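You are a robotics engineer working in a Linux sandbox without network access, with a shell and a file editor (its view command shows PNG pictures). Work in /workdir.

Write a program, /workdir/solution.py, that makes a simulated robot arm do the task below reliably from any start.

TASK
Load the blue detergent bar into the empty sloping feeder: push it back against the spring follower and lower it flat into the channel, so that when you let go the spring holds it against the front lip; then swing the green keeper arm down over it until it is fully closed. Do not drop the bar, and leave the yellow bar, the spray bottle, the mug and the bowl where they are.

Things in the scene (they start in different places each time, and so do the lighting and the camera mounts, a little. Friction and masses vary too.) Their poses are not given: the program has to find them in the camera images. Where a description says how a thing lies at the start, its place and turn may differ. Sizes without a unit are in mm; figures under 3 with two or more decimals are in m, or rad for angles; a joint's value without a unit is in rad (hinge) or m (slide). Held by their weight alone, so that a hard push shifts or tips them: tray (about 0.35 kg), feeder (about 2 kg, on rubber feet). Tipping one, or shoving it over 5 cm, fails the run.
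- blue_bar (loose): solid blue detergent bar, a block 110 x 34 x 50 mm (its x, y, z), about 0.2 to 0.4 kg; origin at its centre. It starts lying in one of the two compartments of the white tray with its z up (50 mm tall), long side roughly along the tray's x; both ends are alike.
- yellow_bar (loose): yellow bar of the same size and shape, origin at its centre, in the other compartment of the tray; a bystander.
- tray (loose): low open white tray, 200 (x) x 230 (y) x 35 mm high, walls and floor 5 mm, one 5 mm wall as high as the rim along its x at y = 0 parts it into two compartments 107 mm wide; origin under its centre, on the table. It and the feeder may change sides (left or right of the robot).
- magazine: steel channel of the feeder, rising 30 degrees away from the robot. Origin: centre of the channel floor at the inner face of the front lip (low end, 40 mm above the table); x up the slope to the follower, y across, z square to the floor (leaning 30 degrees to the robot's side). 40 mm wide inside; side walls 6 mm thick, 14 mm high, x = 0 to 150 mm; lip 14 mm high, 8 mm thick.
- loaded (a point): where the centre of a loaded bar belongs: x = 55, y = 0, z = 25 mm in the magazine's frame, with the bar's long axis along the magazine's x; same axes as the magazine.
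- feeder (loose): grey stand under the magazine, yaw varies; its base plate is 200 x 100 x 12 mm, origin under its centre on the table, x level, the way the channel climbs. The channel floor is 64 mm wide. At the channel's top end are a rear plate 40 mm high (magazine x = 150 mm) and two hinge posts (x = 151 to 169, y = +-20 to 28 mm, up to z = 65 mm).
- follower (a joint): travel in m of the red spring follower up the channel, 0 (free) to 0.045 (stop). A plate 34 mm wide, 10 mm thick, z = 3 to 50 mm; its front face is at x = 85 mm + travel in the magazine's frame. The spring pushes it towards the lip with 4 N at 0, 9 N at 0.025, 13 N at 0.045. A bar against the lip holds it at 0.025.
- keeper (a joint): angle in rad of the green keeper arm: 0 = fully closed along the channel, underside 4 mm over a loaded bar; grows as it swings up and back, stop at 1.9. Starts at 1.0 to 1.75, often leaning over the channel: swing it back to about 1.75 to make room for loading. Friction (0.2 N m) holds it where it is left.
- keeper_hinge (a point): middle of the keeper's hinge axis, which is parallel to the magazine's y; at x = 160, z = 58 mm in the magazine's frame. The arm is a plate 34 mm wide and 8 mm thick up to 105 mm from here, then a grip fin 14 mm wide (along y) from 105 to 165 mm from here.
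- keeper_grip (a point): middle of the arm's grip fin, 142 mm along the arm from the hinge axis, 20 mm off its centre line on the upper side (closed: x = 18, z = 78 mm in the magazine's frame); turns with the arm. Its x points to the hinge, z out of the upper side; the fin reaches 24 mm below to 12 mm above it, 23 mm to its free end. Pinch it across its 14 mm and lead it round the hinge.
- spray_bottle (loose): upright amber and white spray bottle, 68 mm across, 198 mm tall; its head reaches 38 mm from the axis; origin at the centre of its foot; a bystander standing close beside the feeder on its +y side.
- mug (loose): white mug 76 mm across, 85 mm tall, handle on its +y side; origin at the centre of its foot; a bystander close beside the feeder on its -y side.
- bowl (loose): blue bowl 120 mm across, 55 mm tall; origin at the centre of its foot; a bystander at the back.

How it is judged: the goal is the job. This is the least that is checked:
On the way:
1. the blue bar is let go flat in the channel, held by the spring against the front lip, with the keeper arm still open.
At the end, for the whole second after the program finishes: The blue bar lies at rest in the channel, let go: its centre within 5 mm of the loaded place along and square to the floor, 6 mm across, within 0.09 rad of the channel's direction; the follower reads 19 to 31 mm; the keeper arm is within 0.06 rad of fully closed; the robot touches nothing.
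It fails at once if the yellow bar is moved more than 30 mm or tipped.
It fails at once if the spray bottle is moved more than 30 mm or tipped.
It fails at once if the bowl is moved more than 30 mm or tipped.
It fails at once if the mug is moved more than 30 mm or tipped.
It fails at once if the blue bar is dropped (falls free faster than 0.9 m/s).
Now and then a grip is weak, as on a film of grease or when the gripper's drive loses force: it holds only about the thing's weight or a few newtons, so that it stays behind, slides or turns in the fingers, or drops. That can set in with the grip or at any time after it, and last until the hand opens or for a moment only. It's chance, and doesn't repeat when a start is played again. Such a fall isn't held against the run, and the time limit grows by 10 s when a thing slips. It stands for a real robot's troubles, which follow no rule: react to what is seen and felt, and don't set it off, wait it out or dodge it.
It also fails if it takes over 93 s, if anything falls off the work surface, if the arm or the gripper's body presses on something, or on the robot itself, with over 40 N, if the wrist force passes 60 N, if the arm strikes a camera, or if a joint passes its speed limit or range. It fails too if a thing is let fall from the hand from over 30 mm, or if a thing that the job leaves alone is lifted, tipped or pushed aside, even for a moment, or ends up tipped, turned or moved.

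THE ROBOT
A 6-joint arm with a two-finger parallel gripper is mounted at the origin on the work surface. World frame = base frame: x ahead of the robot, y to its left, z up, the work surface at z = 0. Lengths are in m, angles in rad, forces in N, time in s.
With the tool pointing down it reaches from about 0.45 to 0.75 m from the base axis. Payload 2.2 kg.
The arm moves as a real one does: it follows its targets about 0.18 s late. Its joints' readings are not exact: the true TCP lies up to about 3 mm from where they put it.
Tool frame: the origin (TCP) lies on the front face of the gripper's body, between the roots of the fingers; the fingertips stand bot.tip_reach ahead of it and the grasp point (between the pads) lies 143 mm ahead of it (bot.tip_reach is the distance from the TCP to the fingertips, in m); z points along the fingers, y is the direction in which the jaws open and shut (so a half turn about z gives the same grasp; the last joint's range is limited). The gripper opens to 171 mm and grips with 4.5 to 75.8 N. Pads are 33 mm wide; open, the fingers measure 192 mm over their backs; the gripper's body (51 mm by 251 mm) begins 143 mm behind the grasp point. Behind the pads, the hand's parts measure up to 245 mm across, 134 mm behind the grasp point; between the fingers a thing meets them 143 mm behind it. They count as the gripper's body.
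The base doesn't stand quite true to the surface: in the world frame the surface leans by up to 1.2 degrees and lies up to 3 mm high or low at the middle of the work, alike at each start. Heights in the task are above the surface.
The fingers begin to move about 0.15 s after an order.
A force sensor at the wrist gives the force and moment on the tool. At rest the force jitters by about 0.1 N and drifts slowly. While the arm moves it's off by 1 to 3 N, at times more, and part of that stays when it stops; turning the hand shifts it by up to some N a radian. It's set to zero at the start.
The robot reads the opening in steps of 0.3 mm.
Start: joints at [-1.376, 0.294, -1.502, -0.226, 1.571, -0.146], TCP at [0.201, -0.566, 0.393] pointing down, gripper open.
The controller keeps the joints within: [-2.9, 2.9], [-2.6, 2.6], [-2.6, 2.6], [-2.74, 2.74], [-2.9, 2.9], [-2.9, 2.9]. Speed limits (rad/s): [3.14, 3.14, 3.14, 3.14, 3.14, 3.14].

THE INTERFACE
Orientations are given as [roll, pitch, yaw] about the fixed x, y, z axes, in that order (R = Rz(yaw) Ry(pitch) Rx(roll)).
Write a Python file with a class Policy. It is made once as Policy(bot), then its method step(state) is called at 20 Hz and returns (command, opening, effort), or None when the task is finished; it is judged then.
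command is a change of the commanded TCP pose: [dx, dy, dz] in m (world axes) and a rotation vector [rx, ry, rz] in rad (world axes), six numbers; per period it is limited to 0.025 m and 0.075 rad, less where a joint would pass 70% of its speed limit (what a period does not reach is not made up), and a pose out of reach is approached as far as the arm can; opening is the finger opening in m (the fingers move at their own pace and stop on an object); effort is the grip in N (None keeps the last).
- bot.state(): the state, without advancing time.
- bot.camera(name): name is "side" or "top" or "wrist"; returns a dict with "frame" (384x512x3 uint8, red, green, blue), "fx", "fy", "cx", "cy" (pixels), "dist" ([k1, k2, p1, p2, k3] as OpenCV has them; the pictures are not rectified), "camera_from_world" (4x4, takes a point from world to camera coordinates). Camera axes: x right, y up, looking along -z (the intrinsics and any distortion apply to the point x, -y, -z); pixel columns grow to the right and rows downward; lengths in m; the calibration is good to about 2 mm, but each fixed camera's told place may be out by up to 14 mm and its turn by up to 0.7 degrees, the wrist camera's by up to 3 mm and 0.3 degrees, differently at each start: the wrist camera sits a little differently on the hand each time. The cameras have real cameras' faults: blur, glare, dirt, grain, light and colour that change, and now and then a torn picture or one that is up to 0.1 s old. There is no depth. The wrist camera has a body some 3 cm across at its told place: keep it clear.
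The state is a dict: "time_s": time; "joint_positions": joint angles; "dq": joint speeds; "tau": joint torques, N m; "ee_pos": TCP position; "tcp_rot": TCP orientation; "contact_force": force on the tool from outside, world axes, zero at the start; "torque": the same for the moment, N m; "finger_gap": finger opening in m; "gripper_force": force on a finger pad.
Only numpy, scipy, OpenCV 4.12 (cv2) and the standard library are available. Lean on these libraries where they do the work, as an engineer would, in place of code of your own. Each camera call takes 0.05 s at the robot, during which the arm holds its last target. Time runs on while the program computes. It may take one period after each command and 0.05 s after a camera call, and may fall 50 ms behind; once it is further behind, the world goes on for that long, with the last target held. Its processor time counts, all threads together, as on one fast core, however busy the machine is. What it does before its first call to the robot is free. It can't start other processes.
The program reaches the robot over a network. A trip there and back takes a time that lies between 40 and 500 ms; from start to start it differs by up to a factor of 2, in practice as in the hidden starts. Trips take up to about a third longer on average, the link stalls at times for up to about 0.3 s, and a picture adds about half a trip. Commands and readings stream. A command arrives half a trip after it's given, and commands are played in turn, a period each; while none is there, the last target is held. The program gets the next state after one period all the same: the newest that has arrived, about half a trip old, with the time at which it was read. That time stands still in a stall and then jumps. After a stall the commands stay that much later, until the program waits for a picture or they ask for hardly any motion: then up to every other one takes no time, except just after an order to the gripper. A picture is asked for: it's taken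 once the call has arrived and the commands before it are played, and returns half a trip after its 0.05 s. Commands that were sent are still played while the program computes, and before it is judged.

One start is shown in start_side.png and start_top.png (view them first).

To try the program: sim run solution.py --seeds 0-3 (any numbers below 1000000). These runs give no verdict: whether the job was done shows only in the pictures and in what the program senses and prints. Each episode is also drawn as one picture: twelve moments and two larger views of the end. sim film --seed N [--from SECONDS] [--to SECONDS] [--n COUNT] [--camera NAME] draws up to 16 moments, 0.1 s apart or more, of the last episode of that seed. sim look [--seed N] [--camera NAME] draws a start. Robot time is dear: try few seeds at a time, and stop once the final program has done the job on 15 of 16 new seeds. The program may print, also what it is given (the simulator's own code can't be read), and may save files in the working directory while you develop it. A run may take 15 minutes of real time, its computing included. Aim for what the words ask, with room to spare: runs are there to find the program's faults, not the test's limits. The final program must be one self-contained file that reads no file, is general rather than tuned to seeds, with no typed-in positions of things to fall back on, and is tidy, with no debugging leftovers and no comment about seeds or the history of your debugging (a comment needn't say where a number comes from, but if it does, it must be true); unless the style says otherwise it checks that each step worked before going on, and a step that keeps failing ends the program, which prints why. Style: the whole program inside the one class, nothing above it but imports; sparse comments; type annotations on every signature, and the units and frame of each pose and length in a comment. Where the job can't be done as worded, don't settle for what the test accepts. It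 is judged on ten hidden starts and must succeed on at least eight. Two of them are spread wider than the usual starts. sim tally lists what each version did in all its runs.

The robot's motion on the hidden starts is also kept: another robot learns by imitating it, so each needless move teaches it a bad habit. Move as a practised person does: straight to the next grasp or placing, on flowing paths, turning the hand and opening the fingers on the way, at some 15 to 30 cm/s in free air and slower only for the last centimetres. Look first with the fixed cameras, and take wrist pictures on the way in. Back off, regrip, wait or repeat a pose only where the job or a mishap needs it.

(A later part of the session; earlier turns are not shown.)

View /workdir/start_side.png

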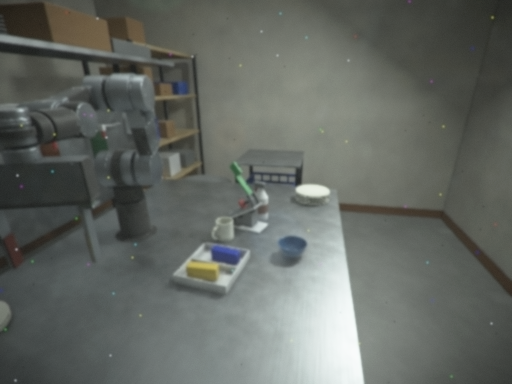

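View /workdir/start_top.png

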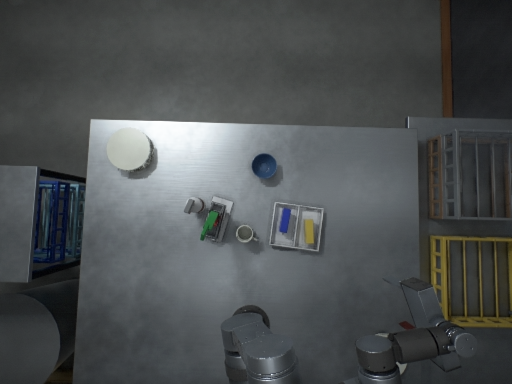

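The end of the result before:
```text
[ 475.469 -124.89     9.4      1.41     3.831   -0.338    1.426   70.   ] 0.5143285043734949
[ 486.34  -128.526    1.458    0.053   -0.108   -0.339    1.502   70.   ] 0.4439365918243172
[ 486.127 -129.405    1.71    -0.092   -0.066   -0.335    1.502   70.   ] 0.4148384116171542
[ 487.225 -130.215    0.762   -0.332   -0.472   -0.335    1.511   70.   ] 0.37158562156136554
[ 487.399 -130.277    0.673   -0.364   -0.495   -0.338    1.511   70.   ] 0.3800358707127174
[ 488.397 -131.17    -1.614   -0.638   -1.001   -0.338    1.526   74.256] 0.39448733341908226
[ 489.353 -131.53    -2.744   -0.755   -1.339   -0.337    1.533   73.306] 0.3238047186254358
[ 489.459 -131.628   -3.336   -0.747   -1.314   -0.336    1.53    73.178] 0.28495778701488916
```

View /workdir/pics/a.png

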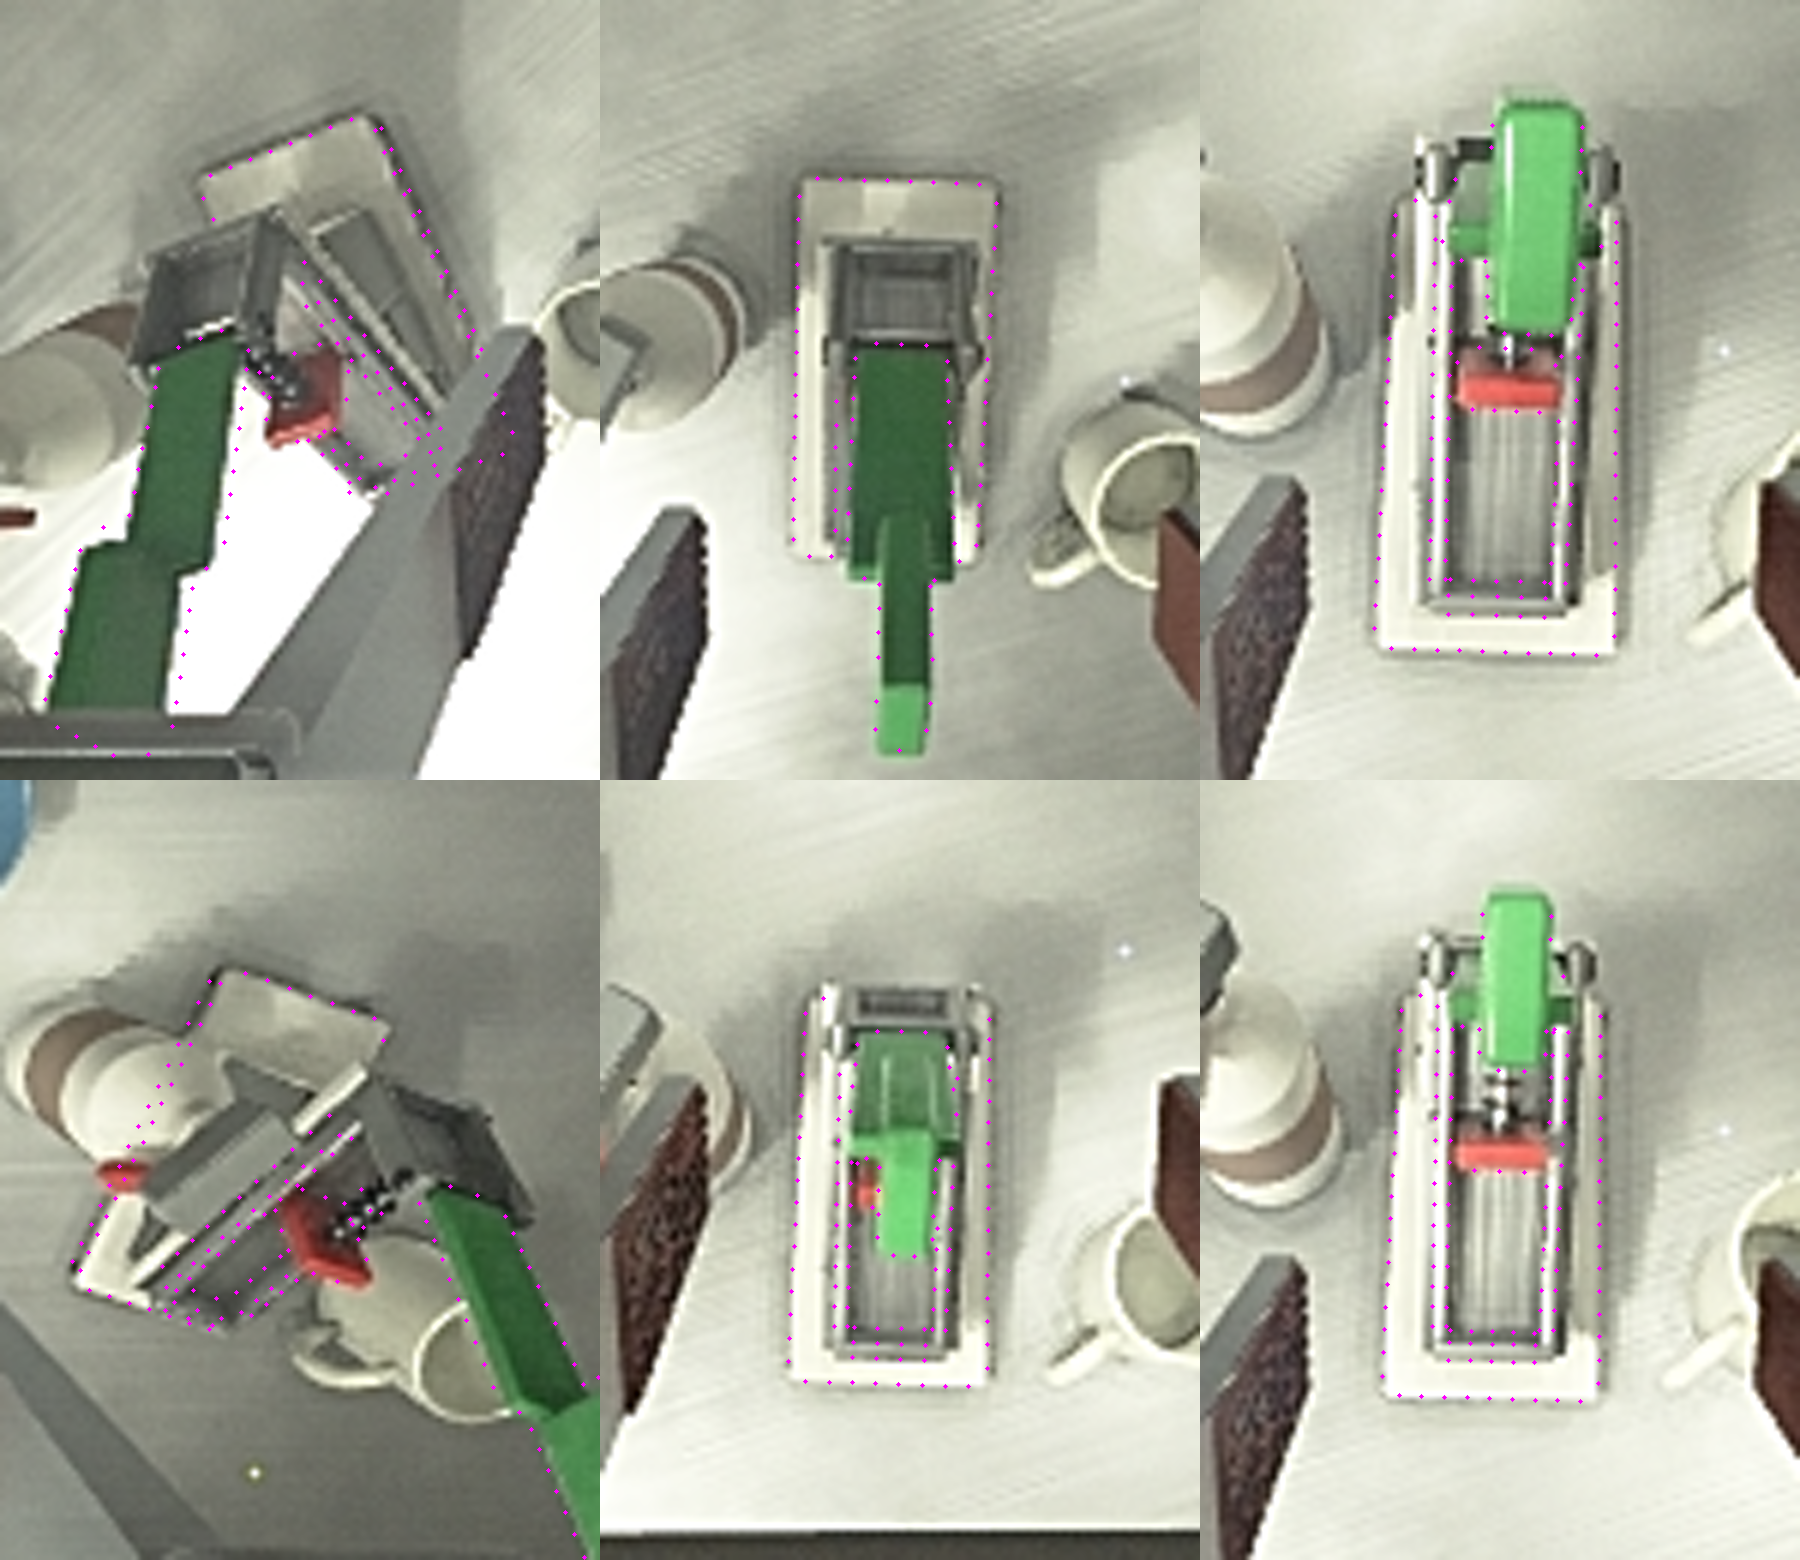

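```bash
cd /workdir; cat > solution.py <<'E'
import itertools
from typing import Any, Callable, Generator, Optional, Sequence

import cv2
import numpy as np
from scipy.ndimage import convolve1d, map_coordinates
from scipy.optimize import least_squares
from scipy.spatial.transform import Rotation


class Policy:
    """Opens the keeper, loads the blue bar against the spring follower and closes the keeper.

    Lengths are in m, angles in rad and forces in N unless marked otherwise. A pose is a 4x4 matrix,
    in the world frame unless marked otherwise. The hand frame has the tool's axes and its origin at
    the grasp point. The feeder vector is [x, y, z of the table under the lip (world), tilt about
    world x, tilt about world y, yaw, keeper angle, follower travel].
    """

    Motion = Generator[np.ndarray, None, Any]
    Part = tuple[int, np.ndarray]  # kind, 8 corners of a box (m, world)

    class Failure(Exception):
        """A step kept failing."""

    DT = 0.05
    GREEN, RED, BLUE, GREY, PLAIN = range(5)  # kinds of part; PLAIN ones only hide others
    CUBE = np.array(list(itertools.product((0, 1), repeat=3)))
    EDGES = np.array([(a, b) for a in range(8) for b in range(a) if a ^ b in (1, 2, 4)])

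    GRASP_DEPTH = 0.143  # m, TCP to grasp point along tool z
    START = ((0.20075, -0.56552, 0.39296), -1.2300)  # first TCP target (m, world) and its yaw
    MOUNT = ((0.0838, -0.012, -0.2285), (2.0960, 2.0989, 0.2454))  # told camera: m, rotvec, hand frame
    SHOULDER, SIDE_LINK, WRIST_LINK, TOOL_LINK = 0.31922, 0.08745, 0.22244, 0.16347  # m, arm links
    SPAN = (0.178, 0.585)  # m, shoulder to joint 4, short of the elbow's limit and of full stretch
    TABLE = (0.0, 0.0, 0.0)  # height (m) at world x = 0.55, y = 0; tilt about world x and y

    FAST, MEDIUM, SLOW = 0.28, 0.12, 0.05  # m/s
    TURN = 0.9  # rad/s
    BAR_GRIP, FIN_GRIP = 50.0, 6.0
    BAR_GAP, FIN_GAP = 0.050, 0.040  # m, finger openings on the way in and out

    def __init__(self, bot: Any) -> None:
        self.bot = bot
        self.state: dict = {}
        self.opening, self.effort = self.FIN_GAP, self.FIN_GRIP
        self.target = self.upright(np.subtract(self.START[0], (0, 0, self.GRASP_DEPTH)), self.START[1], 0)
        self.mount_error = np.zeros(3)  # m, hand frame
        self.feeder = np.zeros(8)
        self.bar = np.eye(4)  # where the bar was last seen
        self.held = np.eye(4)  # bar in the hand frame
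        self.job = self.run()

    def step(self, state: dict) -> Optional[tuple[np.ndarray, float, float]]:
        self.state = state
        try:
            return next(self.job), self.opening, self.effort
        except StopIteration:
            print("Done: the bar is loaded and the keeper closed.")
        except self.Failure as why:
            print(f"Stopped: {why}.")
        return None

    # ---------------------------------------------------------------- the job

    def run(self) -> Motion:
        self.survey()
        angle = self.plan_grip(may_swing=True)[2]
        if angle > self.feeder[6]:
            yield from self.open_keeper(angle)
        for _ in range(4):
            if (yield from self.pick()) and (yield from self.load()):
                break
        else:
            raise self.Failure("the bar could not be loaded")
        yield from self.close_keeper()

    def open_keeper(self, angle: float) -> Motion:
        above = self.at_fin(self.feeder[6], 0.07)
        via = self.shifted(above, 0.12 * self.unit(self.target[:3, 3] - above[:3, 3]) * (1, 1, 0))
        via[2, 3] = max(above[2, 3], 0.33)
        via[:3, :3] = above[:3, :3]
        yield from self.move([(self.reachable(via), self.FAST), (above, self.FAST)])
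        yield from self.look_at_feeder(rough=True)
        for _ in range(3):
            yield from self.swing(angle, [])
            yield from self.move([(self.at_fin(angle, 0.03, -0.03), self.MEDIUM),
                                  (self.at_fin(angle, 0.035, -0.09), self.FAST)])
            yield from self.look_at_feeder()
            if self.feeder[6] > angle - 0.06:
                return
            print(f"The keeper only opened to {self.feeder[6]:.2f} rad.")
            yield from self.move([(self.at_fin(self.feeder[6], 0.05), self.MEDIUM)])
        raise self.Failure("the keeper would not open")

    def close_keeper(self) -> Motion:
        for _ in range(3):
            yield from self.swing(-0.04, [])
            yield from self.move([(self.at_fin(0, 0.03), self.MEDIUM), (self.at_fin(0, 0.08), self.FAST)])
            yield from self.look_at_feeder(self.loaded())
            if self.feeder[6] < 0.04:
                return
            print(f"The keeper only closed to {self.feeder[6]:.2f} rad.")
        raise self.Failure("the keeper would not close")

    def swing(self, angle: float, way_in: list) -> Motion:
        """Pinches the fin lightly, so that it can pivot between the pads, and leads it round the hinge."""
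        start = self.feeder[6]
        self.opening, self.effort = self.FIN_GAP, self.FIN_GRIP
        yield from self.move(way_in + [(self.at_fin(start, 0.04), self.MEDIUM), (self.at_fin(start), self.MEDIUM)])
        yield from self.grip(self.FIN_GRIP)
        if abs(self.state["finger_gap"] - 0.014) < 0.004:
            arc = np.linspace(start, angle, int(abs(angle - start) / 0.06) + 2)[1:]
            yield from self.move([(self.at_fin(a), 0.15 if abs(a - angle) > 0.12 else self.SLOW) for a in arc])
            yield from self.hold(3)
            self.feeder[6] = max(angle, 0)
        yield from self.release(self.FIN_GAP)

    def pick(self) -> Motion:
        self.opening = self.BAR_GAP
        above = self.reachable(self.shifted(self.bar @ self.plan_grip()[0], (0, 0, 0.085)))
        yield from self.move(self.crossing(above, 0.26) + [(above, self.FAST)])
        yield from self.look_at_bar()
        grip, self.nod, _ = self.plan_grip()
        grasp = self.bar @ grip
        yield from self.move([(self.shifted(grasp, (0, 0, 0.035)), self.FAST * 0.6), (grasp, self.MEDIUM * 0.7)])
        yield from self.grip(self.BAR_GRIP)
        self.held = np.linalg.inv(self.hand()) @ self.bar
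        return abs(self.state["finger_gap"] - 0.034) < 0.004

    def load(self) -> Motion:
        path = self.load_path(self.nod)
        hover = self.magazine() @ path[0] @ np.linalg.inv(self.held)
        bottle_side = (np.linalg.inv(self.magazine()) @ self.bar)[1, 3] > 0
        yield from self.move([(self.reachable(self.shifted(self.target, (0, 0, 0.06))), self.FAST * 0.6)]
                             + self.crossing(hover, 0.28 if bottle_side else 0.19) + [(hover, self.FAST * 0.7)])
        yield from self.look_at_feeder(self.target @ self.held, rough=True, in_hand=True)

        frame, to_hand = self.magazine(), np.linalg.inv(self.held)
        ready, pushed, level = (frame @ bar @ to_hand for bar in path[1:4])
        yield from self.move([(ready, self.MEDIUM), (pushed, self.SLOW), (level, self.SLOW),
                              (frame @ self.nose_at(0.116, 0.003, 0) @ to_hand, self.SLOW * 0.6)])
        yield from self.hold(3)
        before = self.force()
        yield from self.move([(frame @ self.nose_at(0.116, -0.004, 0) @ to_hand, 0.007)],
                             lambda: (self.force() - before) @ frame[:3, 2] > 4, blend=0.1)
        yield from self.hold(6)
        yield from self.move([(self.shifted(self.target, -0.005 * frame[:3, 0] + 0.001 * frame[:3, 2]), 0.03)])
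        yield from self.release(self.BAR_GAP)

        out = self.target @ self.pose((0, 0, -0.075))
        yield from self.move([(self.target @ self.pose((0, 0, -0.025)), self.MEDIUM), (self.reachable(out), self.FAST),
                              (self.at_fin(self.feeder[6], -0.03, -0.08), self.FAST)])
        yield from self.look_at_feeder(self.loaded())
        return True

    # ---------------------------------------------------------------- planning

    def plan_grip(self, may_swing: bool = False) -> tuple[np.ndarray, float, float]:
        """Chooses the hand's pose in the bar's frame, the bar's nose-down pitch and the keeper angle.

        Close to the base the elbow cannot fold enough for a hand square to the channel, and a hand
        leaning further forward brings the wrist camera near the open keeper.
        """
        options = list(itertools.product((0, 0.01, 0.02, 0.028, 0.035), np.radians(np.arange(4, 25, 2))))
        grips = np.array([self.pose((x, 0, 0.013 + x / 7), (0, lean, 0)) @ self.pose(turn=(np.pi, 0, 0))
                          for x, lean in options])
        lifted = self.shifted(self.bar, (0, 0, 0.03))
        cost = np.array([x * 0.15 + lean * 0.004 for x, lean in options])
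        cost += 2 * np.maximum(self.span(lifted @ grips) - self.SPAN[1], 0)
        now = self.feeder[6]
        angles = [(now, 0.0)] if now > 1.62 or not may_swing else []
        angles += [(1.77, 0.004), (1.86, 0.005)] if may_swing else []
        plans = []
        for nod in np.radians((0, 5, 10, 15)):
            path = self.load_path(nod)
            bars = np.array([a + (b - a) * u for a, b in zip(path, path[1:]) for u in (0, 0.33, 0.67, 1)])
            hands = self.magazine() @ bars[:, None] @ grips
            folded = np.maximum(self.SPAN[0] - self.span(hands), 0).max(0)
            for angle, effort in angles:
                near = np.maximum(0.026 - self.keeper_clearance(hands, angle), 0).max(0)
                total = cost + effort + 0.003 * nod + 2 * folded + near + 100 * near ** 2
                plans.append((total.min(), total.argmin(), nod, angle))
        _, best, nod, angle = min(plans)
        return grips[best], nod, angle

    def load_path(self, nod: float) -> list[np.ndarray]:
        """Bar poses in the magazine's frame: hovering, before the follower, pushed, level, seated."""
        return [self.nose_at(0.062, 0.062, nod), self.nose_at(0.076, 0.031, nod), self.nose_at(0.116, 0.022, nod / 3),
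                self.nose_at(0.116, 0.012, 0), self.nose_at(0.116, 0, 0)]

    def nose_at(self, x: float, z: float, nod: float) -> np.ndarray:
        """Bar pose in the magazine's frame with its lower leading edge at x, z (m) and its tail raised."""
        return self.pose((x, 0, z), (0, nod, 0)) @ self.pose((-0.055, 0, 0.025))

    def keeper_clearance(self, hands: np.ndarray, angle: float) -> np.ndarray:
        """Gap (m) between the keeper's fin and the wrist camera or the gripper's body."""
        outline = np.array([(x, 0, z, 1) for x in (-0.165, -0.135, -0.105) for z in (-0.004, 0.014, 0.032)])
        points = np.linalg.inv(hands) @ self.keeper(self.feeder, angle) @ outline.T
        x, z = points[..., 0, :], points[..., 2, :]
        camera = np.hypot(x - self.MOUNT[0][0], z - self.MOUNT[0][2]) - 0.015
        body = np.hypot(np.maximum(x - 0.0255, 0), np.maximum(z + 0.134, 0))
        return np.minimum(camera, body + 0.008).min(-1)

    def span(self, hand: np.ndarray) -> np.ndarray:
        """Distance (m) from the shoulder to joint 4 for one hand pose or an array of them."""
        axis = hand[..., :3, 2]
        wrist = hand[..., :3, 3] - (self.GRASP_DEPTH + self.TOOL_LINK) * axis
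        x, y = wrist[..., 0], wrist[..., 1]
        base = np.arctan2(y, x) - np.arcsin(np.minimum(self.SIDE_LINK / np.hypot(x, y), 1))
        side = np.stack([-np.sin(base), np.cos(base), 0 * base], -1)
        joint = wrist - self.WRIST_LINK * self.unit(np.cross(axis, side)) - self.SIDE_LINK * side
        return np.linalg.norm(joint - (0, 0, self.SHOULDER), axis=-1)

    def reachable(self, hand: np.ndarray) -> np.ndarray:
        """The pose pitched about the grasp point by as little as keeps the elbow within its range."""
        pitch = np.linspace(-0.6, 0.6, 121)
        turns = np.tile(np.eye(4), (len(pitch), 1, 1))
        turns[:, :3, :3] = Rotation.from_euler("y", pitch).as_matrix()
        span = self.span(hand @ turns)
        excess = np.abs(span - np.clip(span, self.SPAN[0] + 0.012, self.SPAN[1] - 0.012))
        return hand @ turns[np.argmin(100 * excess + np.abs(pitch))]

    def crossing(self, goal: np.ndarray, height: float) -> list:
        """Waypoints that take the hand over the things on the table at a height (m, world)."""
        way = (goal[:3, 3] - self.target[:3, 3]) * (1, 1, 0)
        length = np.linalg.norm(way)
        if length < 0.1:
            return []
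        points = []
        for end, sign in ((self.target, 1), (goal, -1)):
            point = self.shifted(end, sign * way * min(0.05 / length, 0.3))
            point[2, 3] = max(height, end[2, 3])
            points.append((self.reachable(point), self.FAST))
        return points

    def at_fin(self, angle: float, up: float = 0.0, ahead: float = 0.0) -> np.ndarray:
        """Hand pose at the keeper's grip point, offset up and ahead (m) in the feeder's level frame."""
        stand = self.stand(self.feeder)
        point = (np.linalg.inv(stand) @ self.keeper(self.feeder, angle) @ (-0.142, 0, 0.02, 1))[:3]
        return self.reachable(stand @ self.upright(point + (ahead, 0, up), 0, 0.2))

    # ---------------------------------------------------------------- motion

    def move(self, waypoints: list, stop: Optional[Callable[[], bool]] = None, blend: float = 0.4) -> Motion:
        """Flows through (hand pose, speed) pairs, rounding corners over `blend` s. False if stopped."""
        poses = np.array([self.target] + [pose for pose, _ in waypoints])
        first = Rotation.from_matrix(poses[0, :3, :3])
        knots = np.c_[poses[:, :3, 3], (Rotation.from_matrix(poses[:, :3, :3]) * first.inv()).as_rotvec()]
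        legs = np.diff(knots, axis=0)
        lasts = np.maximum(np.linalg.norm(legs[:, :3], axis=1) / [speed for _, speed in waypoints],
                           np.linalg.norm(legs[:, 3:], axis=1) / self.TURN)
        times = np.r_[0, np.cumsum(lasts + 1e-6)]
        half = round(blend / self.DT / 2)
        ticks = np.arange(1 - half, np.ceil(times[-1] / self.DT) + half + 1) * self.DT
        kernel = np.hanning(2 * half + 3)[1:-1]
        line = np.array([np.interp(ticks, times, column) for column in knots.T]).T
        for point in convolve1d(line, kernel / kernel.sum(), axis=0, mode="nearest"):
            if stop and stop():
                return False
            if np.linalg.norm(self.force()) > 35:
                raise self.Failure("the hand ran into something")
            yield self.command(self.pose(point[:3], (Rotation.from_rotvec(point[3:]) * first).as_rotvec()))
        return True

    def command(self, hand: np.ndarray) -> np.ndarray:
        old, new = (pose @ (0, 0, -self.GRASP_DEPTH, 1) for pose in (self.target, hand))
        turn = Rotation.from_matrix(hand[:3, :3] @ self.target[:3, :3].T).as_rotvec()
        self.target = hand
        return np.r_[(new - old)[:3], turn]

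    def hold(self, periods: int) -> Motion:
        for _ in range(periods):
            yield np.zeros(6)

    def grip(self, effort: float) -> Motion:
        """Closes the fingers until they have stopped."""
        self.opening, self.effort = 0.0, effort
        start = last = self.state["finger_gap"]
        for _ in range(40):
            seen = self.state["time_s"]
            yield np.zeros(6)
            gap = self.state["finger_gap"]
            if self.state["time_s"] > seen + 0.02 and gap < start - 0.004 and last - gap < 0.0005:
                return
            last = gap

    def release(self, opening: float) -> Motion:
        self.opening = opening
        clear = min(self.state["finger_gap"] + 0.004, opening - 0.002)
        for _ in range(40):
            if self.state["finger_gap"] > clear:
                return
            yield np.zeros(6)
        raise self.Failure("the fingers would not open")

    def hand(self) -> np.ndarray:
        """The hand's pose as the joints report it."""
        turn = Rotation.from_euler("xyz", self.state["tcp_rot"]).as_rotvec()
        return self.pose(self.state["ee_pos"], turn) @ self.pose((0, 0, self.GRASP_DEPTH))

    def force(self) -> np.ndarray:
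        return np.array(self.state["contact_force"])

    # ---------------------------------------------------------------- looking

    def survey(self) -> None:
        """Finds the feeder and the bar roughly with the fixed cameras and calibrates the wrist camera."""
        for _ in range(3):
            views = [self.picture("top"), self.picture("side")]
            if self.spot_feeder(views) and self.spot_bar(views[0]):
                break
        else:
            raise self.Failure("the fixed cameras do not show the feeder and the blue bar")
        if not any(self.calibrate(self.picture("wrist")) for _ in range(3)):
            print("The pads are not clear in the wrist picture; using the camera's told place.")

    def spot_feeder(self, views: list[dict]) -> bool:
        grid = np.stack(np.meshgrid(np.arange(0.3, 0.85, 0.012), np.arange(-0.5, 0.5, 0.012), (0.22, 0.25, 0.28)), -1)
        grid = grid.reshape(-1, 3)
        green = [map_coordinates(cv2.GaussianBlur(view["tint"][..., self.GREEN], (0, 0), 3),
                                 self.project(view, grid).T[::-1], order=1) for view in views]
        x, y, _ = grid[np.prod(green, axis=0).argmax()]
        feeder = self.on_table(np.array([x - 0.05, y, 0, 0, 0, 0, 1.4, 0]))
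        for step, count, reach in ((0.2, 3, 18), (0.07, 2, 8), (0.03, 1, 6)):
            steps = np.arange(-count, count + 1) * step
            feeder, score = self.match_feeder(views, feeder, steps, feeder[6] + steps[abs(steps) < 0.5], reach)
        self.feeder = feeder
        return score > 0.5

    def spot_bar(self, view: dict) -> bool:
        """Takes the bar's place and heading from the largest patch of its blue on the table."""
        blue = view["tint"][..., self.BLUE]
        rows, columns = np.nonzero(blue > 0.05)
        points = self.on_plane(view, np.c_[columns, rows], 0.04)
        inside = (abs(points[:, 0] - 0.55) < 0.32) & (abs(points[:, 1]) < 0.55)
        if inside.sum() < 30:
            return False
        strength = blue[rows, columns] * inside
        strong = strength > 0.5 * np.sort(strength)[-25]
        mask = np.zeros(blue.shape, np.uint8)
        mask[rows[strong], columns[strong]] = 1
        labels = cv2.connectedComponents(mask)[1][rows, columns]
        patch = points[strong & (labels == np.bincount(labels[strong], strength[strong]).argmax()), :2]
        if len(patch) < 30:
            return False
        axis = np.linalg.eigh(np.cov(patch.T))[1][:, 1]
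        centre = patch.mean(0)
        axis *= np.sign(axis @ centre)
        self.bar = self.pose((*centre, 0.03), (0, 0, np.arctan2(axis[1], axis[0])))
        return True

    def calibrate(self, view: dict) -> bool:
        """Finds where the wrist camera really sits from the dark outlines of the open pads."""
        y = self.state["finger_gap"] / 2 + 0.00125
        lines = [((x, side * y, 0.011), (1, 0, 0), (0, 0, -1)) for x in np.linspace(-0.012, 0.012, 10) for side in (-1, 1)]
        lines += [((-0.0153, side * y, z), (0, 0, 1), (1, 0, 0)) for z in np.linspace(-0.058, 0.004, 14) for side in (-1, 1)]
        points, along, inward = np.array(lines).transpose(1, 0, 2)  # m, hand frame
        local = dict(view, from_world=view["from_world"] @ view["hand"])
        error = np.zeros(3)
        for reach in (4, 2, 2):
            uv = self.project(local, points - error)
            normal = self.unit((self.project(local, points - error + 1e-3 * along) - uv)[:, ::-1] * (1, -1))
            normal *= np.sign(((self.project(local, points - error + 1e-3 * inward) - uv) * normal).sum(1))[:, None]
            offset, contrast = self.find_edges(view, uv, normal, np.full(len(uv), self.GREY), True, reach)
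            result = least_squares(lambda e: (((self.project(local, points - e) - uv) * normal).sum(1) - offset)
                                   * (contrast > 3), error, loss="cauchy", f_scale=0.4, x_scale=1e-3)
            error = result.x
        good = np.mean((abs(result.fun) < 0.6) & (contrast > 3)) > 0.7 and abs(error).max() < 0.006
        if good:
            self.mount_error = error
        return good

    def look_at_bar(self) -> Motion:
        yield from self.hold(4)
        for _ in range(3):
            view = self.picture("wrist")
            if not self.spot_bar(view):
                continue
            table = self.on_table(np.r_[self.bar[:2, 3], np.zeros(6)])
            table[5] = np.arctan2(self.bar[1, 0], self.bar[0, 0])
            base = self.stand(table) @ self.pose((0, 0, 0.03))

            def build(x: np.ndarray) -> list[Policy.Part]:
                return [self.bar_part(base @ self.pose(x[:3], x[3:]))]

            x, support = self.fit(view, build, np.zeros(6), (0.02, 0.02, 0.002, 0.005, 0.005, 0.3), (8, 5, 3, 2))
            if support[self.BLUE] > 0.6:
                self.bar = base @ self.pose(x[:3], x[3:])
                return
        raise self.Failure("the wrist camera does not show the bar")

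    def look_at_feeder(self, bar: Optional[np.ndarray] = None, rough: bool = False, in_hand: bool = False) -> Motion:
        """Measures the feeder, and the bar too if its expected pose is given."""
        yield from self.hold(4)
        for _ in range(3):
            view = self.picture("wrist")
            base = view["hand"] @ self.held if in_hand else bar
            others = [] if bar is None else [self.bar_part(base)]
            feeder = self.feeder.copy()
            feeder[7] = 0.025 if bar is not None and not in_hand else 0
            if rough:
                feeder, _ = self.match_feeder([view], feeder, (0,), feeder[6] + np.arange(-3, 4) * 0.04, 24, others)
            else:
                feeder[6] = self.match_feeder([view], feeder, (0,), np.arange(0, 1.91, 0.05), 2, others)[0][6]

            def build(x: np.ndarray) -> list[Policy.Part]:
                bars = [] if bar is None else [self.bar_part(base @ self.pose(x[8:11], x[11:]))]
                return self.feeder_parts(x[:8]) + bars

            sigma = np.array([0.01, 0.01, 0.002, 0.008, 0.008, 0.08, 0.08, 0.003 if feeder[7] else 0, 0, 0, 0, 0, 0, 0])
            if bar is not None:
                sigma[8:] = (0.004, 0.001, 0.002, 0.002, 0.02, 0.004) if in_hand else (0.005, 0.003, 0.004, 0.01, 0.05, 0.03)
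            x = np.r_[self.on_table(feeder), np.zeros(6)]
            if rough:
                x = self.fit(view, build, x, sigma, (4, 2.5), grey=False)[0]
                x[:8] = self.scan_yaw(view, self.on_table(x[:8]), others)
            x, support = self.fit(view, build, x, sigma, (3, 2, 1.5))
            if support[self.GREEN] > 0.55 and support[self.GREY] > 0.3:
                self.feeder = x[:8]
                if bar is not None:
                    self.bar = base @ self.pose(x[8:11], x[11:])
                if in_hand:
                    self.held = np.linalg.inv(view["hand"]) @ self.bar
                return
        raise self.Failure("the wrist camera does not show the feeder")

    # ---------------------------------------------------------------- fitting models to pictures

    def picture(self, name: str) -> dict:
        """A white-balanced view; its camera frame has x right, y down and z ahead."""
        shot = self.bot.camera(name)
        image = shot["frame"].astype(np.float32)
        grey = np.maximum(np.median(image[100:280:3, 130:380:3], axis=(0, 1)), 1)
        r, g, b = cv2.split(image * (grey.mean() / grey))
        excess = np.dstack([g - np.maximum(r, b), r - np.maximum(g, b), np.minimum(b - r, b + r - 2 * g)])
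        light = cv2.GaussianBlur(np.maximum(np.maximum(r, g), b), (0, 0), 0.8)[..., None] + 25
        camera = np.linalg.inv(shot["camera_from_world"])
        view = {"focal": np.array([shot["fx"], shot["fy"]]), "centre": np.array([shot["cx"], shot["cy"]]),
                "tint": np.clip(cv2.GaussianBlur(excess, (0, 0), 0.8) / light, 0, 0.3),
                "channels": (g - (r + b) / 2, r - (g + b) / 2, b - (r + g) / 2, (r + g + b) / 3), "hiding": []}
        if name == "wrist":
            hand = view["hand"] = camera @ np.linalg.inv(self.pose(*self.MOUNT))
            camera[:3, 3] += hand[:3, :3] @ self.mount_error
            y = self.state["finger_gap"] * 500
            view["hiding"] = [self.box(self.PLAIN, hand, low, high) for low, high in (
                ((-18, y, -143), (18, y + 13, 12)), ((-18, -y - 13, -143), (18, -y, 12)), ((-27, -125, -200), (29, 125, -134)))]
        view["from_world"] = np.diag((1, -1, -1, 1)) @ np.linalg.inv(camera)
        return view

    def match_feeder(self, views: list[dict], feeder: np.ndarray, yaws: Sequence[float], angles: Sequence[float],
                     reach: int, others: Sequence[Part] = ()) -> tuple[np.ndarray, float]:
        """Tries yaw changes and keeper angles, sliding the green and red parts up to `reach` pixels."""
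        trials = []
        for yaw, angle in itertools.product(yaws, angles):
            trial = self.turned(feeder, yaw)
            trial[6] = angle
            parts = self.feeder_parts(trial, coloured_only=True)
            scores, shifts = zip(*(self.match(view, parts, others, reach) for view in views))
            trials.append((np.prod(np.maximum(scores, 1e-3)) ** (1 / len(views)), trial, parts, shifts))
        score, feeder, parts, shifts = max(trials, key=lambda trial: trial[0])
        middle = np.mean([corners for _, corners in parts], axis=(0, 1))
        slopes = [(self.project(view, middle + 1e-3 * np.eye(3)[:2]) - self.project(view, middle)).T * 1e3 for view in views]
        feeder[:2] += np.linalg.lstsq(np.vstack(slopes), np.hstack(shifts), rcond=None)[0]
        return feeder, score

    def match(self, view: dict, parts: list[Part], others: Sequence[Part], reach: int) -> tuple[float, np.ndarray]:
        """Best correlation of the drawn parts with the picture's tints, and its shift in pixels."""
        points = self.project(view, np.array([corners for _, corners in parts])).reshape(-1, 2)
        low = np.clip(points.min(0), 0, 360).astype(int) - 5
        size = np.clip(points.max(0) - low, 1, 300).astype(int) + 6
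        drawing = np.zeros((size[1], size[0], 3), np.uint8)
        for kind, corners in [*parts, *others, *view["hiding"]]:
            outline = cv2.convexHull(((self.project(view, corners) - low) * 16).astype(np.int32))
            cv2.fillConvexPoly(drawing, outline, [255 * (kind == k) for k in range(2)], cv2.LINE_8, 4)
        template = drawing[..., :2] - drawing[..., :2].mean((0, 1), dtype=np.float32)
        window = cv2.warpAffine(view["tint"], np.c_[np.eye(2), reach - low], tuple(size + 2 * reach))[..., :2]
        scores = cv2.matchTemplate(window.copy(), template / (np.linalg.norm(template) + 1), cv2.TM_CCORR)
        _, score, _, place = cv2.minMaxLoc(scores)
        return score, np.array(place) - reach

    def scan_yaw(self, view: dict, feeder: np.ndarray, others: list[Part]) -> np.ndarray:
        """Turns the feeder to where the edges of its steel parts stand out most."""
        part, a, b, share, normal, kind = self.visible_edges(view, self.feeder_parts(feeder) + others)
        part, a, b, share, normal = (item[kind == self.GREY] for item in (part, a, b, share, normal))

        def contrast(trial: np.ndarray) -> float:
            corners = np.array([corners for _, corners in self.feeder_parts(trial)])
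            uv = self.project(view, corners[part, a] * (1 - share) + corners[part, b] * share)
            inner, outer = (map_coordinates(view["channels"][self.GREY], (uv + d * normal).T[::-1], order=1)
                            for d in (-0.7, 0.7))
            return np.sqrt(abs(inner - outer)).sum()

        return max((self.turned(feeder, yaw) for yaw in np.arange(-0.15, 0.151, 0.01)), key=contrast)

    def fit(self, view: dict, build: Callable[[np.ndarray], list[Part]], prior: np.ndarray, sigma: Sequence[float],
            reaches: Sequence[float], grey: bool = True) -> tuple[np.ndarray, np.ndarray]:
        """Pulls a model's edges onto the picture's; also returns the share found for each kind of part."""
        basis = np.diag(sigma)[np.flatnonzero(sigma)]
        z, support = np.zeros(len(basis)), np.zeros(4)
        for reach in reaches:
            part, a, b, share, normal, kind = self.visible_edges(view, build(prior + z @ basis))
            if len(kind) < 10:
                return prior, np.zeros(4)

            def pixels(z: np.ndarray) -> np.ndarray:
                corners = np.array([corners for _, corners in build(prior + z @ basis)])
                return self.project(view, corners[part, a] * (1 - share) + corners[part, b] * share)

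            uv = pixels(z)
            offset, contrast = self.find_edges(view, uv, normal, kind, kind != self.GREY, reach)
            weight = np.zeros(len(kind))
            for k in np.unique(kind[(kind != self.GREY) | grey]):
                weight[kind == k] = np.minimum(contrast[kind == k] / max(0.6 * np.median(contrast[kind == k]), 5), 1)
            slopes = np.array([((pixels(z + 0.01 * d) - uv) * normal).sum(1) * 100 for d in np.eye(len(z))]).T
            goal, scale = offset + slopes @ z, reach / 3.5

            def residuals(z: np.ndarray) -> np.ndarray:
                miss = (slopes @ z - goal) / scale
                return np.r_[1.3 * weight * np.sign(miss) * np.sqrt(np.log1p(miss ** 2)), z]

            z = least_squares(residuals, z, method="lm", ftol=1e-4).x
            found = (abs(slopes @ z - goal) < 1) & (weight > 0.4)
            support = np.bincount(kind, found, 4) / np.maximum(np.bincount(kind, minlength=4), 1)
        return prior + z @ basis, support

    def visible_edges(self, view: dict, parts: list[Part]) -> tuple[np.ndarray, ...]:
        """Points on visible edges: part, its two corners, share of the way, outward image normal, kind."""
        kinds, corners = map(np.array, zip(*parts, *view["hiding"]))
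        part, edge = np.nonzero(np.repeat(kinds[:, None] != self.PLAIN, 12, axis=1))
        a, b = self.EDGES[edge].T
        line = self.project(view, corners[part, b]) - self.project(view, corners[part, a])
        counts = np.clip(np.linalg.norm(line, axis=1) // 3.5, 0, 25).astype(int)
        share = np.concatenate([(np.arange(n) + 1) / (n + 1) for n in counts])[:, None]
        part, a, b, line = (np.repeat(item, counts, axis=0) for item in (part, a, b, line))
        points = corners[part, a] * (1 - share) + corners[part, b] * share
        uv, normal, kind = self.project(view, points), self.unit(line[:, ::-1] * (1, -1)), kinds[part]
        depth = points @ view["from_world"][2, :3] + view["from_world"][2, 3]
        shown = (self.cast(view, kinds, corners, uv)[1] > depth - 0.001) & np.all((uv > 5) & (uv < (506, 378)), axis=1)
        inner, outer = (self.cast(view, kinds, corners, uv + d * normal)[0] for d in (-1.2, 1.2))
        shown &= np.where(kind == self.GREY, np.minimum(inner, outer) >= self.GREY, (inner == kind) != (outer == kind))
        normal[outer == kind] *= -1
        return tuple(item[shown] for item in (part, a, b, share, normal, kind))

    def cast(self, view: dict, kinds: np.ndarray, corners: np.ndarray, uv: np.ndarray) -> tuple[np.ndarray, np.ndarray]:
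        """Kind and depth (m) of the nearest box at each pixel."""
        origin, rays = self.rays(view, uv)
        to_cube = np.linalg.inv((corners[:, (4, 2, 1)] - corners[:, :1]).transpose(0, 2, 1))
        start, heading = to_cube @ (origin - corners[:, 0])[..., None], to_cube @ rays.T + 1e-12
        low, high = (0.002 - start) / heading, (0.998 - start) / heading
        enter, leave = np.minimum(low, high).max(1), np.maximum(low, high).min(1)
        enter[(enter > leave) | (enter < 0)] = np.inf
        return np.where(np.isfinite(enter.min(0)), kinds[enter.argmin(0)], self.PLAIN), enter.min(0)

    @staticmethod
    def find_edges(view: dict, uv: np.ndarray, normal: np.ndarray, kind: np.ndarray, signed: Any,
                   reach: float) -> tuple[np.ndarray, np.ndarray]:
        """Offset (pixels along the normal) and contrast of the edge near each point; signed ones must fall."""
        steps = np.arange(-reach - 1, reach + 1.01, 0.5)
        tangent = normal[:, None, None, ::-1] * (1, -1)
        grid = uv[:, None, None] + steps[:, None, None] * normal[:, None, None] + np.arange(-1, 2)[:, None] * tangent
        profile = np.zeros(grid.shape[:2])
        for k in np.unique(kind):
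            profile[kind == k] = map_coordinates(view["channels"][k], grid[kind == k].T[::-1], order=1).mean(0).T
        fall = profile[:, :-3] - profile[:, 3:]
        fall = np.where(np.reshape(signed, (-1, 1)), fall, abs(fall))
        steps = (steps[:-3] + steps[3:])[1:-1] / 2
        left, middle, right = fall[:, :-2], fall[:, 1:-1], fall[:, 2:]
        peaks = np.maximum(middle, 0) * (middle >= left) * (middle > right)
        best = np.arange(len(uv)), np.argmax(peaks * np.exp(-0.5 * (steps / reach) ** 2), axis=1)
        bend = np.minimum(left[best] - 2 * middle[best] + right[best], -1e-6)
        return steps[best[1]] + 0.25 * np.clip((left[best] - right[best]) / bend, -1, 1), peaks[best]

    @staticmethod
    def project(view: dict, points: np.ndarray) -> np.ndarray:
        local = points @ view["from_world"][:3, :3].T + view["from_world"][:3, 3]
        return local[..., :2] / np.maximum(local[..., 2:], 0.01) * view["focal"] + view["centre"]

    @staticmethod
    def rays(view: dict, uv: np.ndarray) -> tuple[np.ndarray, np.ndarray]:
        """The camera's place (m, world) and the world direction through each pixel, at unit depth."""
        camera = np.linalg.inv(view["from_world"])
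        return camera[:3, 3], np.c_[(uv - view["centre"]) / view["focal"], np.ones(len(uv))] @ camera[:3, :3].T

    def on_plane(self, view: dict, uv: np.ndarray, height: float) -> np.ndarray:
        origin, rays = self.rays(view, uv)
        return origin + rays * (height - origin[2]) / np.minimum(rays[:, 2:], -1e-3)

    # ---------------------------------------------------------------- geometry

    def feeder_parts(self, feeder: np.ndarray, coloured_only: bool = False) -> list[Part]:
        """Boxes given in mm, in the frames of the magazine, the keeper and the stand."""
        magazine, keeper, front = self.magazine(feeder), self.keeper(feeder, feeder[6]), 85 + 1000 * feeder[7]
        boxes = [(self.RED, magazine, (front, -17, 3), (front + 10, 17, 50)),
                 (self.GREEN, keeper, (-105, -17, -4), (0, 17, 4)),
                 (self.GREEN, keeper, (-165, -7, -4), (-105, 7, 32))]
        if not coloured_only:
            boxes += [(self.GREY, magazine, (0, 20, 0), (150, 26, 14)),
                      (self.GREY, magazine, (0, -26, 0), (150, -20, 14)),
                      (self.GREY, magazine, (-8, -26, 0), (0, 26, 14)),
                      (self.GREY, self.stand(feeder), (-26, -50, 0), (174, 50, 12)),
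                      (self.PLAIN, magazine, (-8, -32, -8), (170, 32, 0)),
                      (self.PLAIN, magazine, (151, 20, 0), (169, 28, 65)),
                      (self.PLAIN, magazine, (151, -28, 0), (169, -20, 65)),
                      (self.PLAIN, magazine, (150, -20, 0), (158, 20, 40))]
        return [self.box(*box) for box in boxes]

    def bar_part(self, bar: np.ndarray) -> Part:
        return self.box(self.BLUE, bar, (-55, -17, -25), (55, 17, 25))

    def box(self, kind: int, frame: np.ndarray, low: Sequence[float], high: Sequence[float]) -> Part:
        """A box between two corners given in mm in `frame`."""
        return kind, np.where(self.CUBE, high, low) / 1000 @ frame[:3, :3].T + frame[:3, 3]

    def stand(self, feeder: np.ndarray) -> np.ndarray:
        """Frame on the table under the lip, x level and the way the channel climbs."""
        return self.pose(feeder[:3], (feeder[3], feeder[4], 0)) @ self.pose(turn=(0, 0, feeder[5]))

    def magazine(self, feeder: Optional[np.ndarray] = None) -> np.ndarray:
        return self.stand(self.feeder if feeder is None else feeder) @ self.pose((0, 0, 0.04), (0, -np.pi / 6, 0))

    def keeper(self, feeder: np.ndarray, angle: float) -> np.ndarray:
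        """Frame at the hinge; the arm lies along its -x."""
        return self.magazine(feeder) @ self.pose((0.16, 0, 0.058), (0, angle, 0))

    def loaded(self) -> np.ndarray:
        return self.magazine() @ self.pose((0.055, 0, 0.025))

    def on_table(self, feeder: np.ndarray) -> np.ndarray:
        """The feeder vector with the table's height and tilt at its place."""
        height, about_x, about_y = self.TABLE
        return np.r_[feeder[:2], height + about_x * feeder[1] - about_y * (feeder[0] - 0.55), about_x, about_y, feeder[5:]]

    @staticmethod
    def turned(feeder: np.ndarray, yaw: float) -> np.ndarray:
        """The feeder vector turned about the upright through its follower."""
        old, new = feeder[5], feeder[5] + yaw
        shift = 0.065 * np.array([np.cos(old) - np.cos(new), np.sin(old) - np.sin(new)])
        return np.r_[feeder[:2] + shift, feeder[2:5], new, feeder[6:]]

    def upright(self, point: Sequence[float], yaw: float, lean: float) -> np.ndarray:
        """Hand pointing down at `point`, its camera towards `yaw` and its body leaning the other way."""
        return self.pose(point, Rotation.from_euler("xyz", (np.pi, -lean, yaw)).as_rotvec())

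    @staticmethod
    def pose(point: Sequence[float] = (0, 0, 0), turn: Sequence[float] = (0, 0, 0)) -> np.ndarray:
        matrix = np.eye(4)
        matrix[:3, :3], matrix[:3, 3] = cv2.Rodrigues(np.array(turn, float))[0], point
        return matrix

    @staticmethod
    def shifted(pose: np.ndarray, offset: Sequence[float]) -> np.ndarray:
        """The pose moved by `offset` (m, world axes)."""
        moved = pose.copy()
        moved[:3, 3] += offset
        return moved

    @staticmethod
    def unit(vectors: np.ndarray) -> np.ndarray:
        return vectors / np.maximum(np.linalg.norm(vectors, axis=-1, keepdims=True), 1e-9)
E
cat > dev/off.py <<'E'
import sys,pickle,glob,time,numpy as np,cv2
sys.path.insert(0,'.')
from solution import Policy
np.set_printoptions(precision=3,suppress=True,linewidth=200)
class Bot:
    def __init__(s,d): s.d=d
    def camera(s,n): return s.d[n]
if __name__=='__main__':
  for f in sorted(glob.glob('data/p0_*')):
    d=pickle.load(open(f,'rb'));p=Policy(Bot(d));p.state=d['st'];t=time.process_time();p.survey();t1=time.process_time()
    g,nod,a=p.plan_grip(True);t2=time.process_time()
    H=p.magazine()@np.array(p.load_path(nod))@g
    print(f[5:],p.feeder[[0,1,5,6]],'r%.3f'%np.hypot(*p.feeder[:2]),p.bar[:2,3],'%.2f'%np.arctan2(p.bar[1,0],p.bar[0,0]),(p.mount_error*1000).round(1),'gx',g[0,3],'lean %.0f nod %.0f ang %.2f'%(np.degrees(np.arcsin(-g[0,2])),np.degrees(nod),a),p.span(H).min().round(3),p.keeper_clearance(H,a).min().round(3),p.span(p.bar@g).round(3),'t %.2f %.2f'%(t1-t,t2-t1))
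  for r in(.38,.4,.42,.44,.46,.48,.5,.53,.56,.6):
    p.feeder=np.array([r,0,0,0,0,-.1,1.2,0]);g,nod,a=p.plan_grip(True);H=p.magazine()@np.array(p.load_path(nod))@g
    print(r,'gx',g[0,3],'lean %.0f nod %.0f ang %.2f'%(np.degrees(np.arcsin(-g[0,2])),np.degrees(nod),a),p.span(H),p.keeper_clearance(H,a))
E
OMP_NUM_THREADS=1 python3 dev/off.py
```

```text
p0_0.pkl [ 0.485 -0.13  -0.33   1.56 ] r0.502 [0.63  0.213] -0.10 [ 1.1 -1.3  0.4] gx 0.0 lean 4 nod 15 ang 1.77 0.188 0.034 0.459 t 0.19 0.01
p0_1.pkl [0.474 0.264 0.03  1.   ] r0.543 [ 0.528 -0.216] -0.19 [-0.5 -0.4  1.1] gx 0.0 lean 4 nod 0 ang 1.77 0.18 0.034 0.365 t 0.17 0.01
p0_10.pkl [0.425 0.205 0.47  1.7  ] r0.472 [ 0.528 -0.066] -0.25 [-0.6 -2.   0.3] gx 0.028 lean 6 nod 15 ang 1.70 0.183 0.026 0.368 t 0.16 0.01
p0_11.pkl [ 0.363 -0.244 -0.29   1.67 ] r0.438 [0.379 0.407] 0.17 [ 1.6 -1.5  0.2] gx 0.035 lean 12 nod 10 ang 1.86 0.183 0.022 0.419 t 0.17 0.01
p0_2.pkl [ 0.446 -0.218 -0.3    1.07 ] r0.496 [0.594 0.397] 0.11 [ 1.8 -1.1 -0.8] gx 0.0 lean 4 nod 15 ang 1.77 0.179 0.034 0.508 t 0.18 0.01
p0_3.pkl [0.525 0.243 0.33  1.16 ] r0.578 [ 0.572 -0.062] 0.07 [0.8 1.4 0.1] gx 0.0 lean 4 nod 0 ang 1.77 0.192 0.034 0.37 t 0.17 0.01
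p0_4.pkl [ 0.471 -0.281 -0.33   1.2  ] r0.548 [0.556 0.224] -0.09 [-1.6 -0.5 -2.3] gx 0.0 lean 4 nod 5 ang 1.77 0.182 0.034 0.392 t 0.18 0.01
p0_5.pkl [ 0.386  0.324 -0.31   1.64 ] r0.504 [ 0.559 -0.297] -0.49 [-2.7 -1.2 -1.3] gx 0.02 lean 4 nod 0 ang 1.64 0.22 0.027 0.449 t 0.16 0.01
p0_6.pkl [ 0.492 -0.122 -0.1    1.06 ] r0.507 [0.564 0.372] 0.04 [-0.2 -1.4  1.8] gx 0.0 lean 6 nod 10 ang 1.77 0.18 0.026 0.479 t 0.18 0.01
p0_7.pkl [ 0.375  0.246 -0.26   1.47 ] r0.448 [ 0.46  -0.348] 0.07 [-0.3 -0.   0.4] gx 0.01 lean 8 nod 10 ang 1.86 0.178 0.026 0.393 t 0.16 0.01
p0_8.pkl [ 0.423 -0.23   0.17   1.47 ] r0.482 [0.458 0.123] -0.58 [0.4 0.5 1.1] gx 0.0 lean 4 nod 10 ang 1.77 0.179 0.034 0.262 t 0.17 0.01
p0_9.pkl [ 0.42  -0.307 -0.23   1.23 ] r0.521 [0.647 0.297] -0.05 [ 1.   1.5 -1.8] gx 0.0 lean 4 nod 10 ang 1.77 0.194 0.034 0.506 t 0.19 0.01
0.38 gx 0.035 lean 12 nod 10 ang 1.86 [0.147 0.154 0.145 0.125 0.128] [0.057 0.031 0.041 0.034 0.022]
0.4 gx 0.035 lean 12 nod 10 ang 1.86 [0.161 0.171 0.164 0.144 0.148] [0.057 0.031 0.041 0.034 0.022]
0.42 gx 0.035 lean 12 nod 10 ang 1.86 [0.176 0.188 0.183 0.164 0.168] [0.057 0.031 0.041 0.034 0.022]
0.44 gx 0.035 lean 12 nod 10 ang 1.86 [0.192 0.206 0.202 0.184 0.188] [0.057 0.031 0.041 0.034 0.022]
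0.46 gx 0.035 lean 8 nod 10 ang 1.77 [0.183 0.2   0.2   0.186 0.191] [0.065 0.037 0.041 0.038 0.026]
0.48 gx 0.0 lean 8 nod 15 ang 1.86 [0.202 0.218 0.196 0.177 0.184] [0.06  0.027 0.036 0.04  0.03 ]
0.5 gx 0.0 lean 4 nod 15 ang 1.77 [0.194 0.213 0.198 0.186 0.194] [0.068 0.035 0.042 0.044 0.034]
0.53 gx 0.0 lean 4 nod 10 ang 1.77 [0.189 0.212 0.222 0.217 0.224] [0.082 0.048 0.045 0.044 0.034]
0.56 gx 0.0 lean 6 nod 0 ang 1.77 [0.179 0.208 0.247 0.253 0.26 ] [0.108 0.075 0.046 0.037 0.026]
0.6 gx 0.0 lean 4 nod 0 ang 1.77 [0.214 0.244 0.282 0.288 0.295] [0.116 0.083 0.053 0.044 0.034]
```

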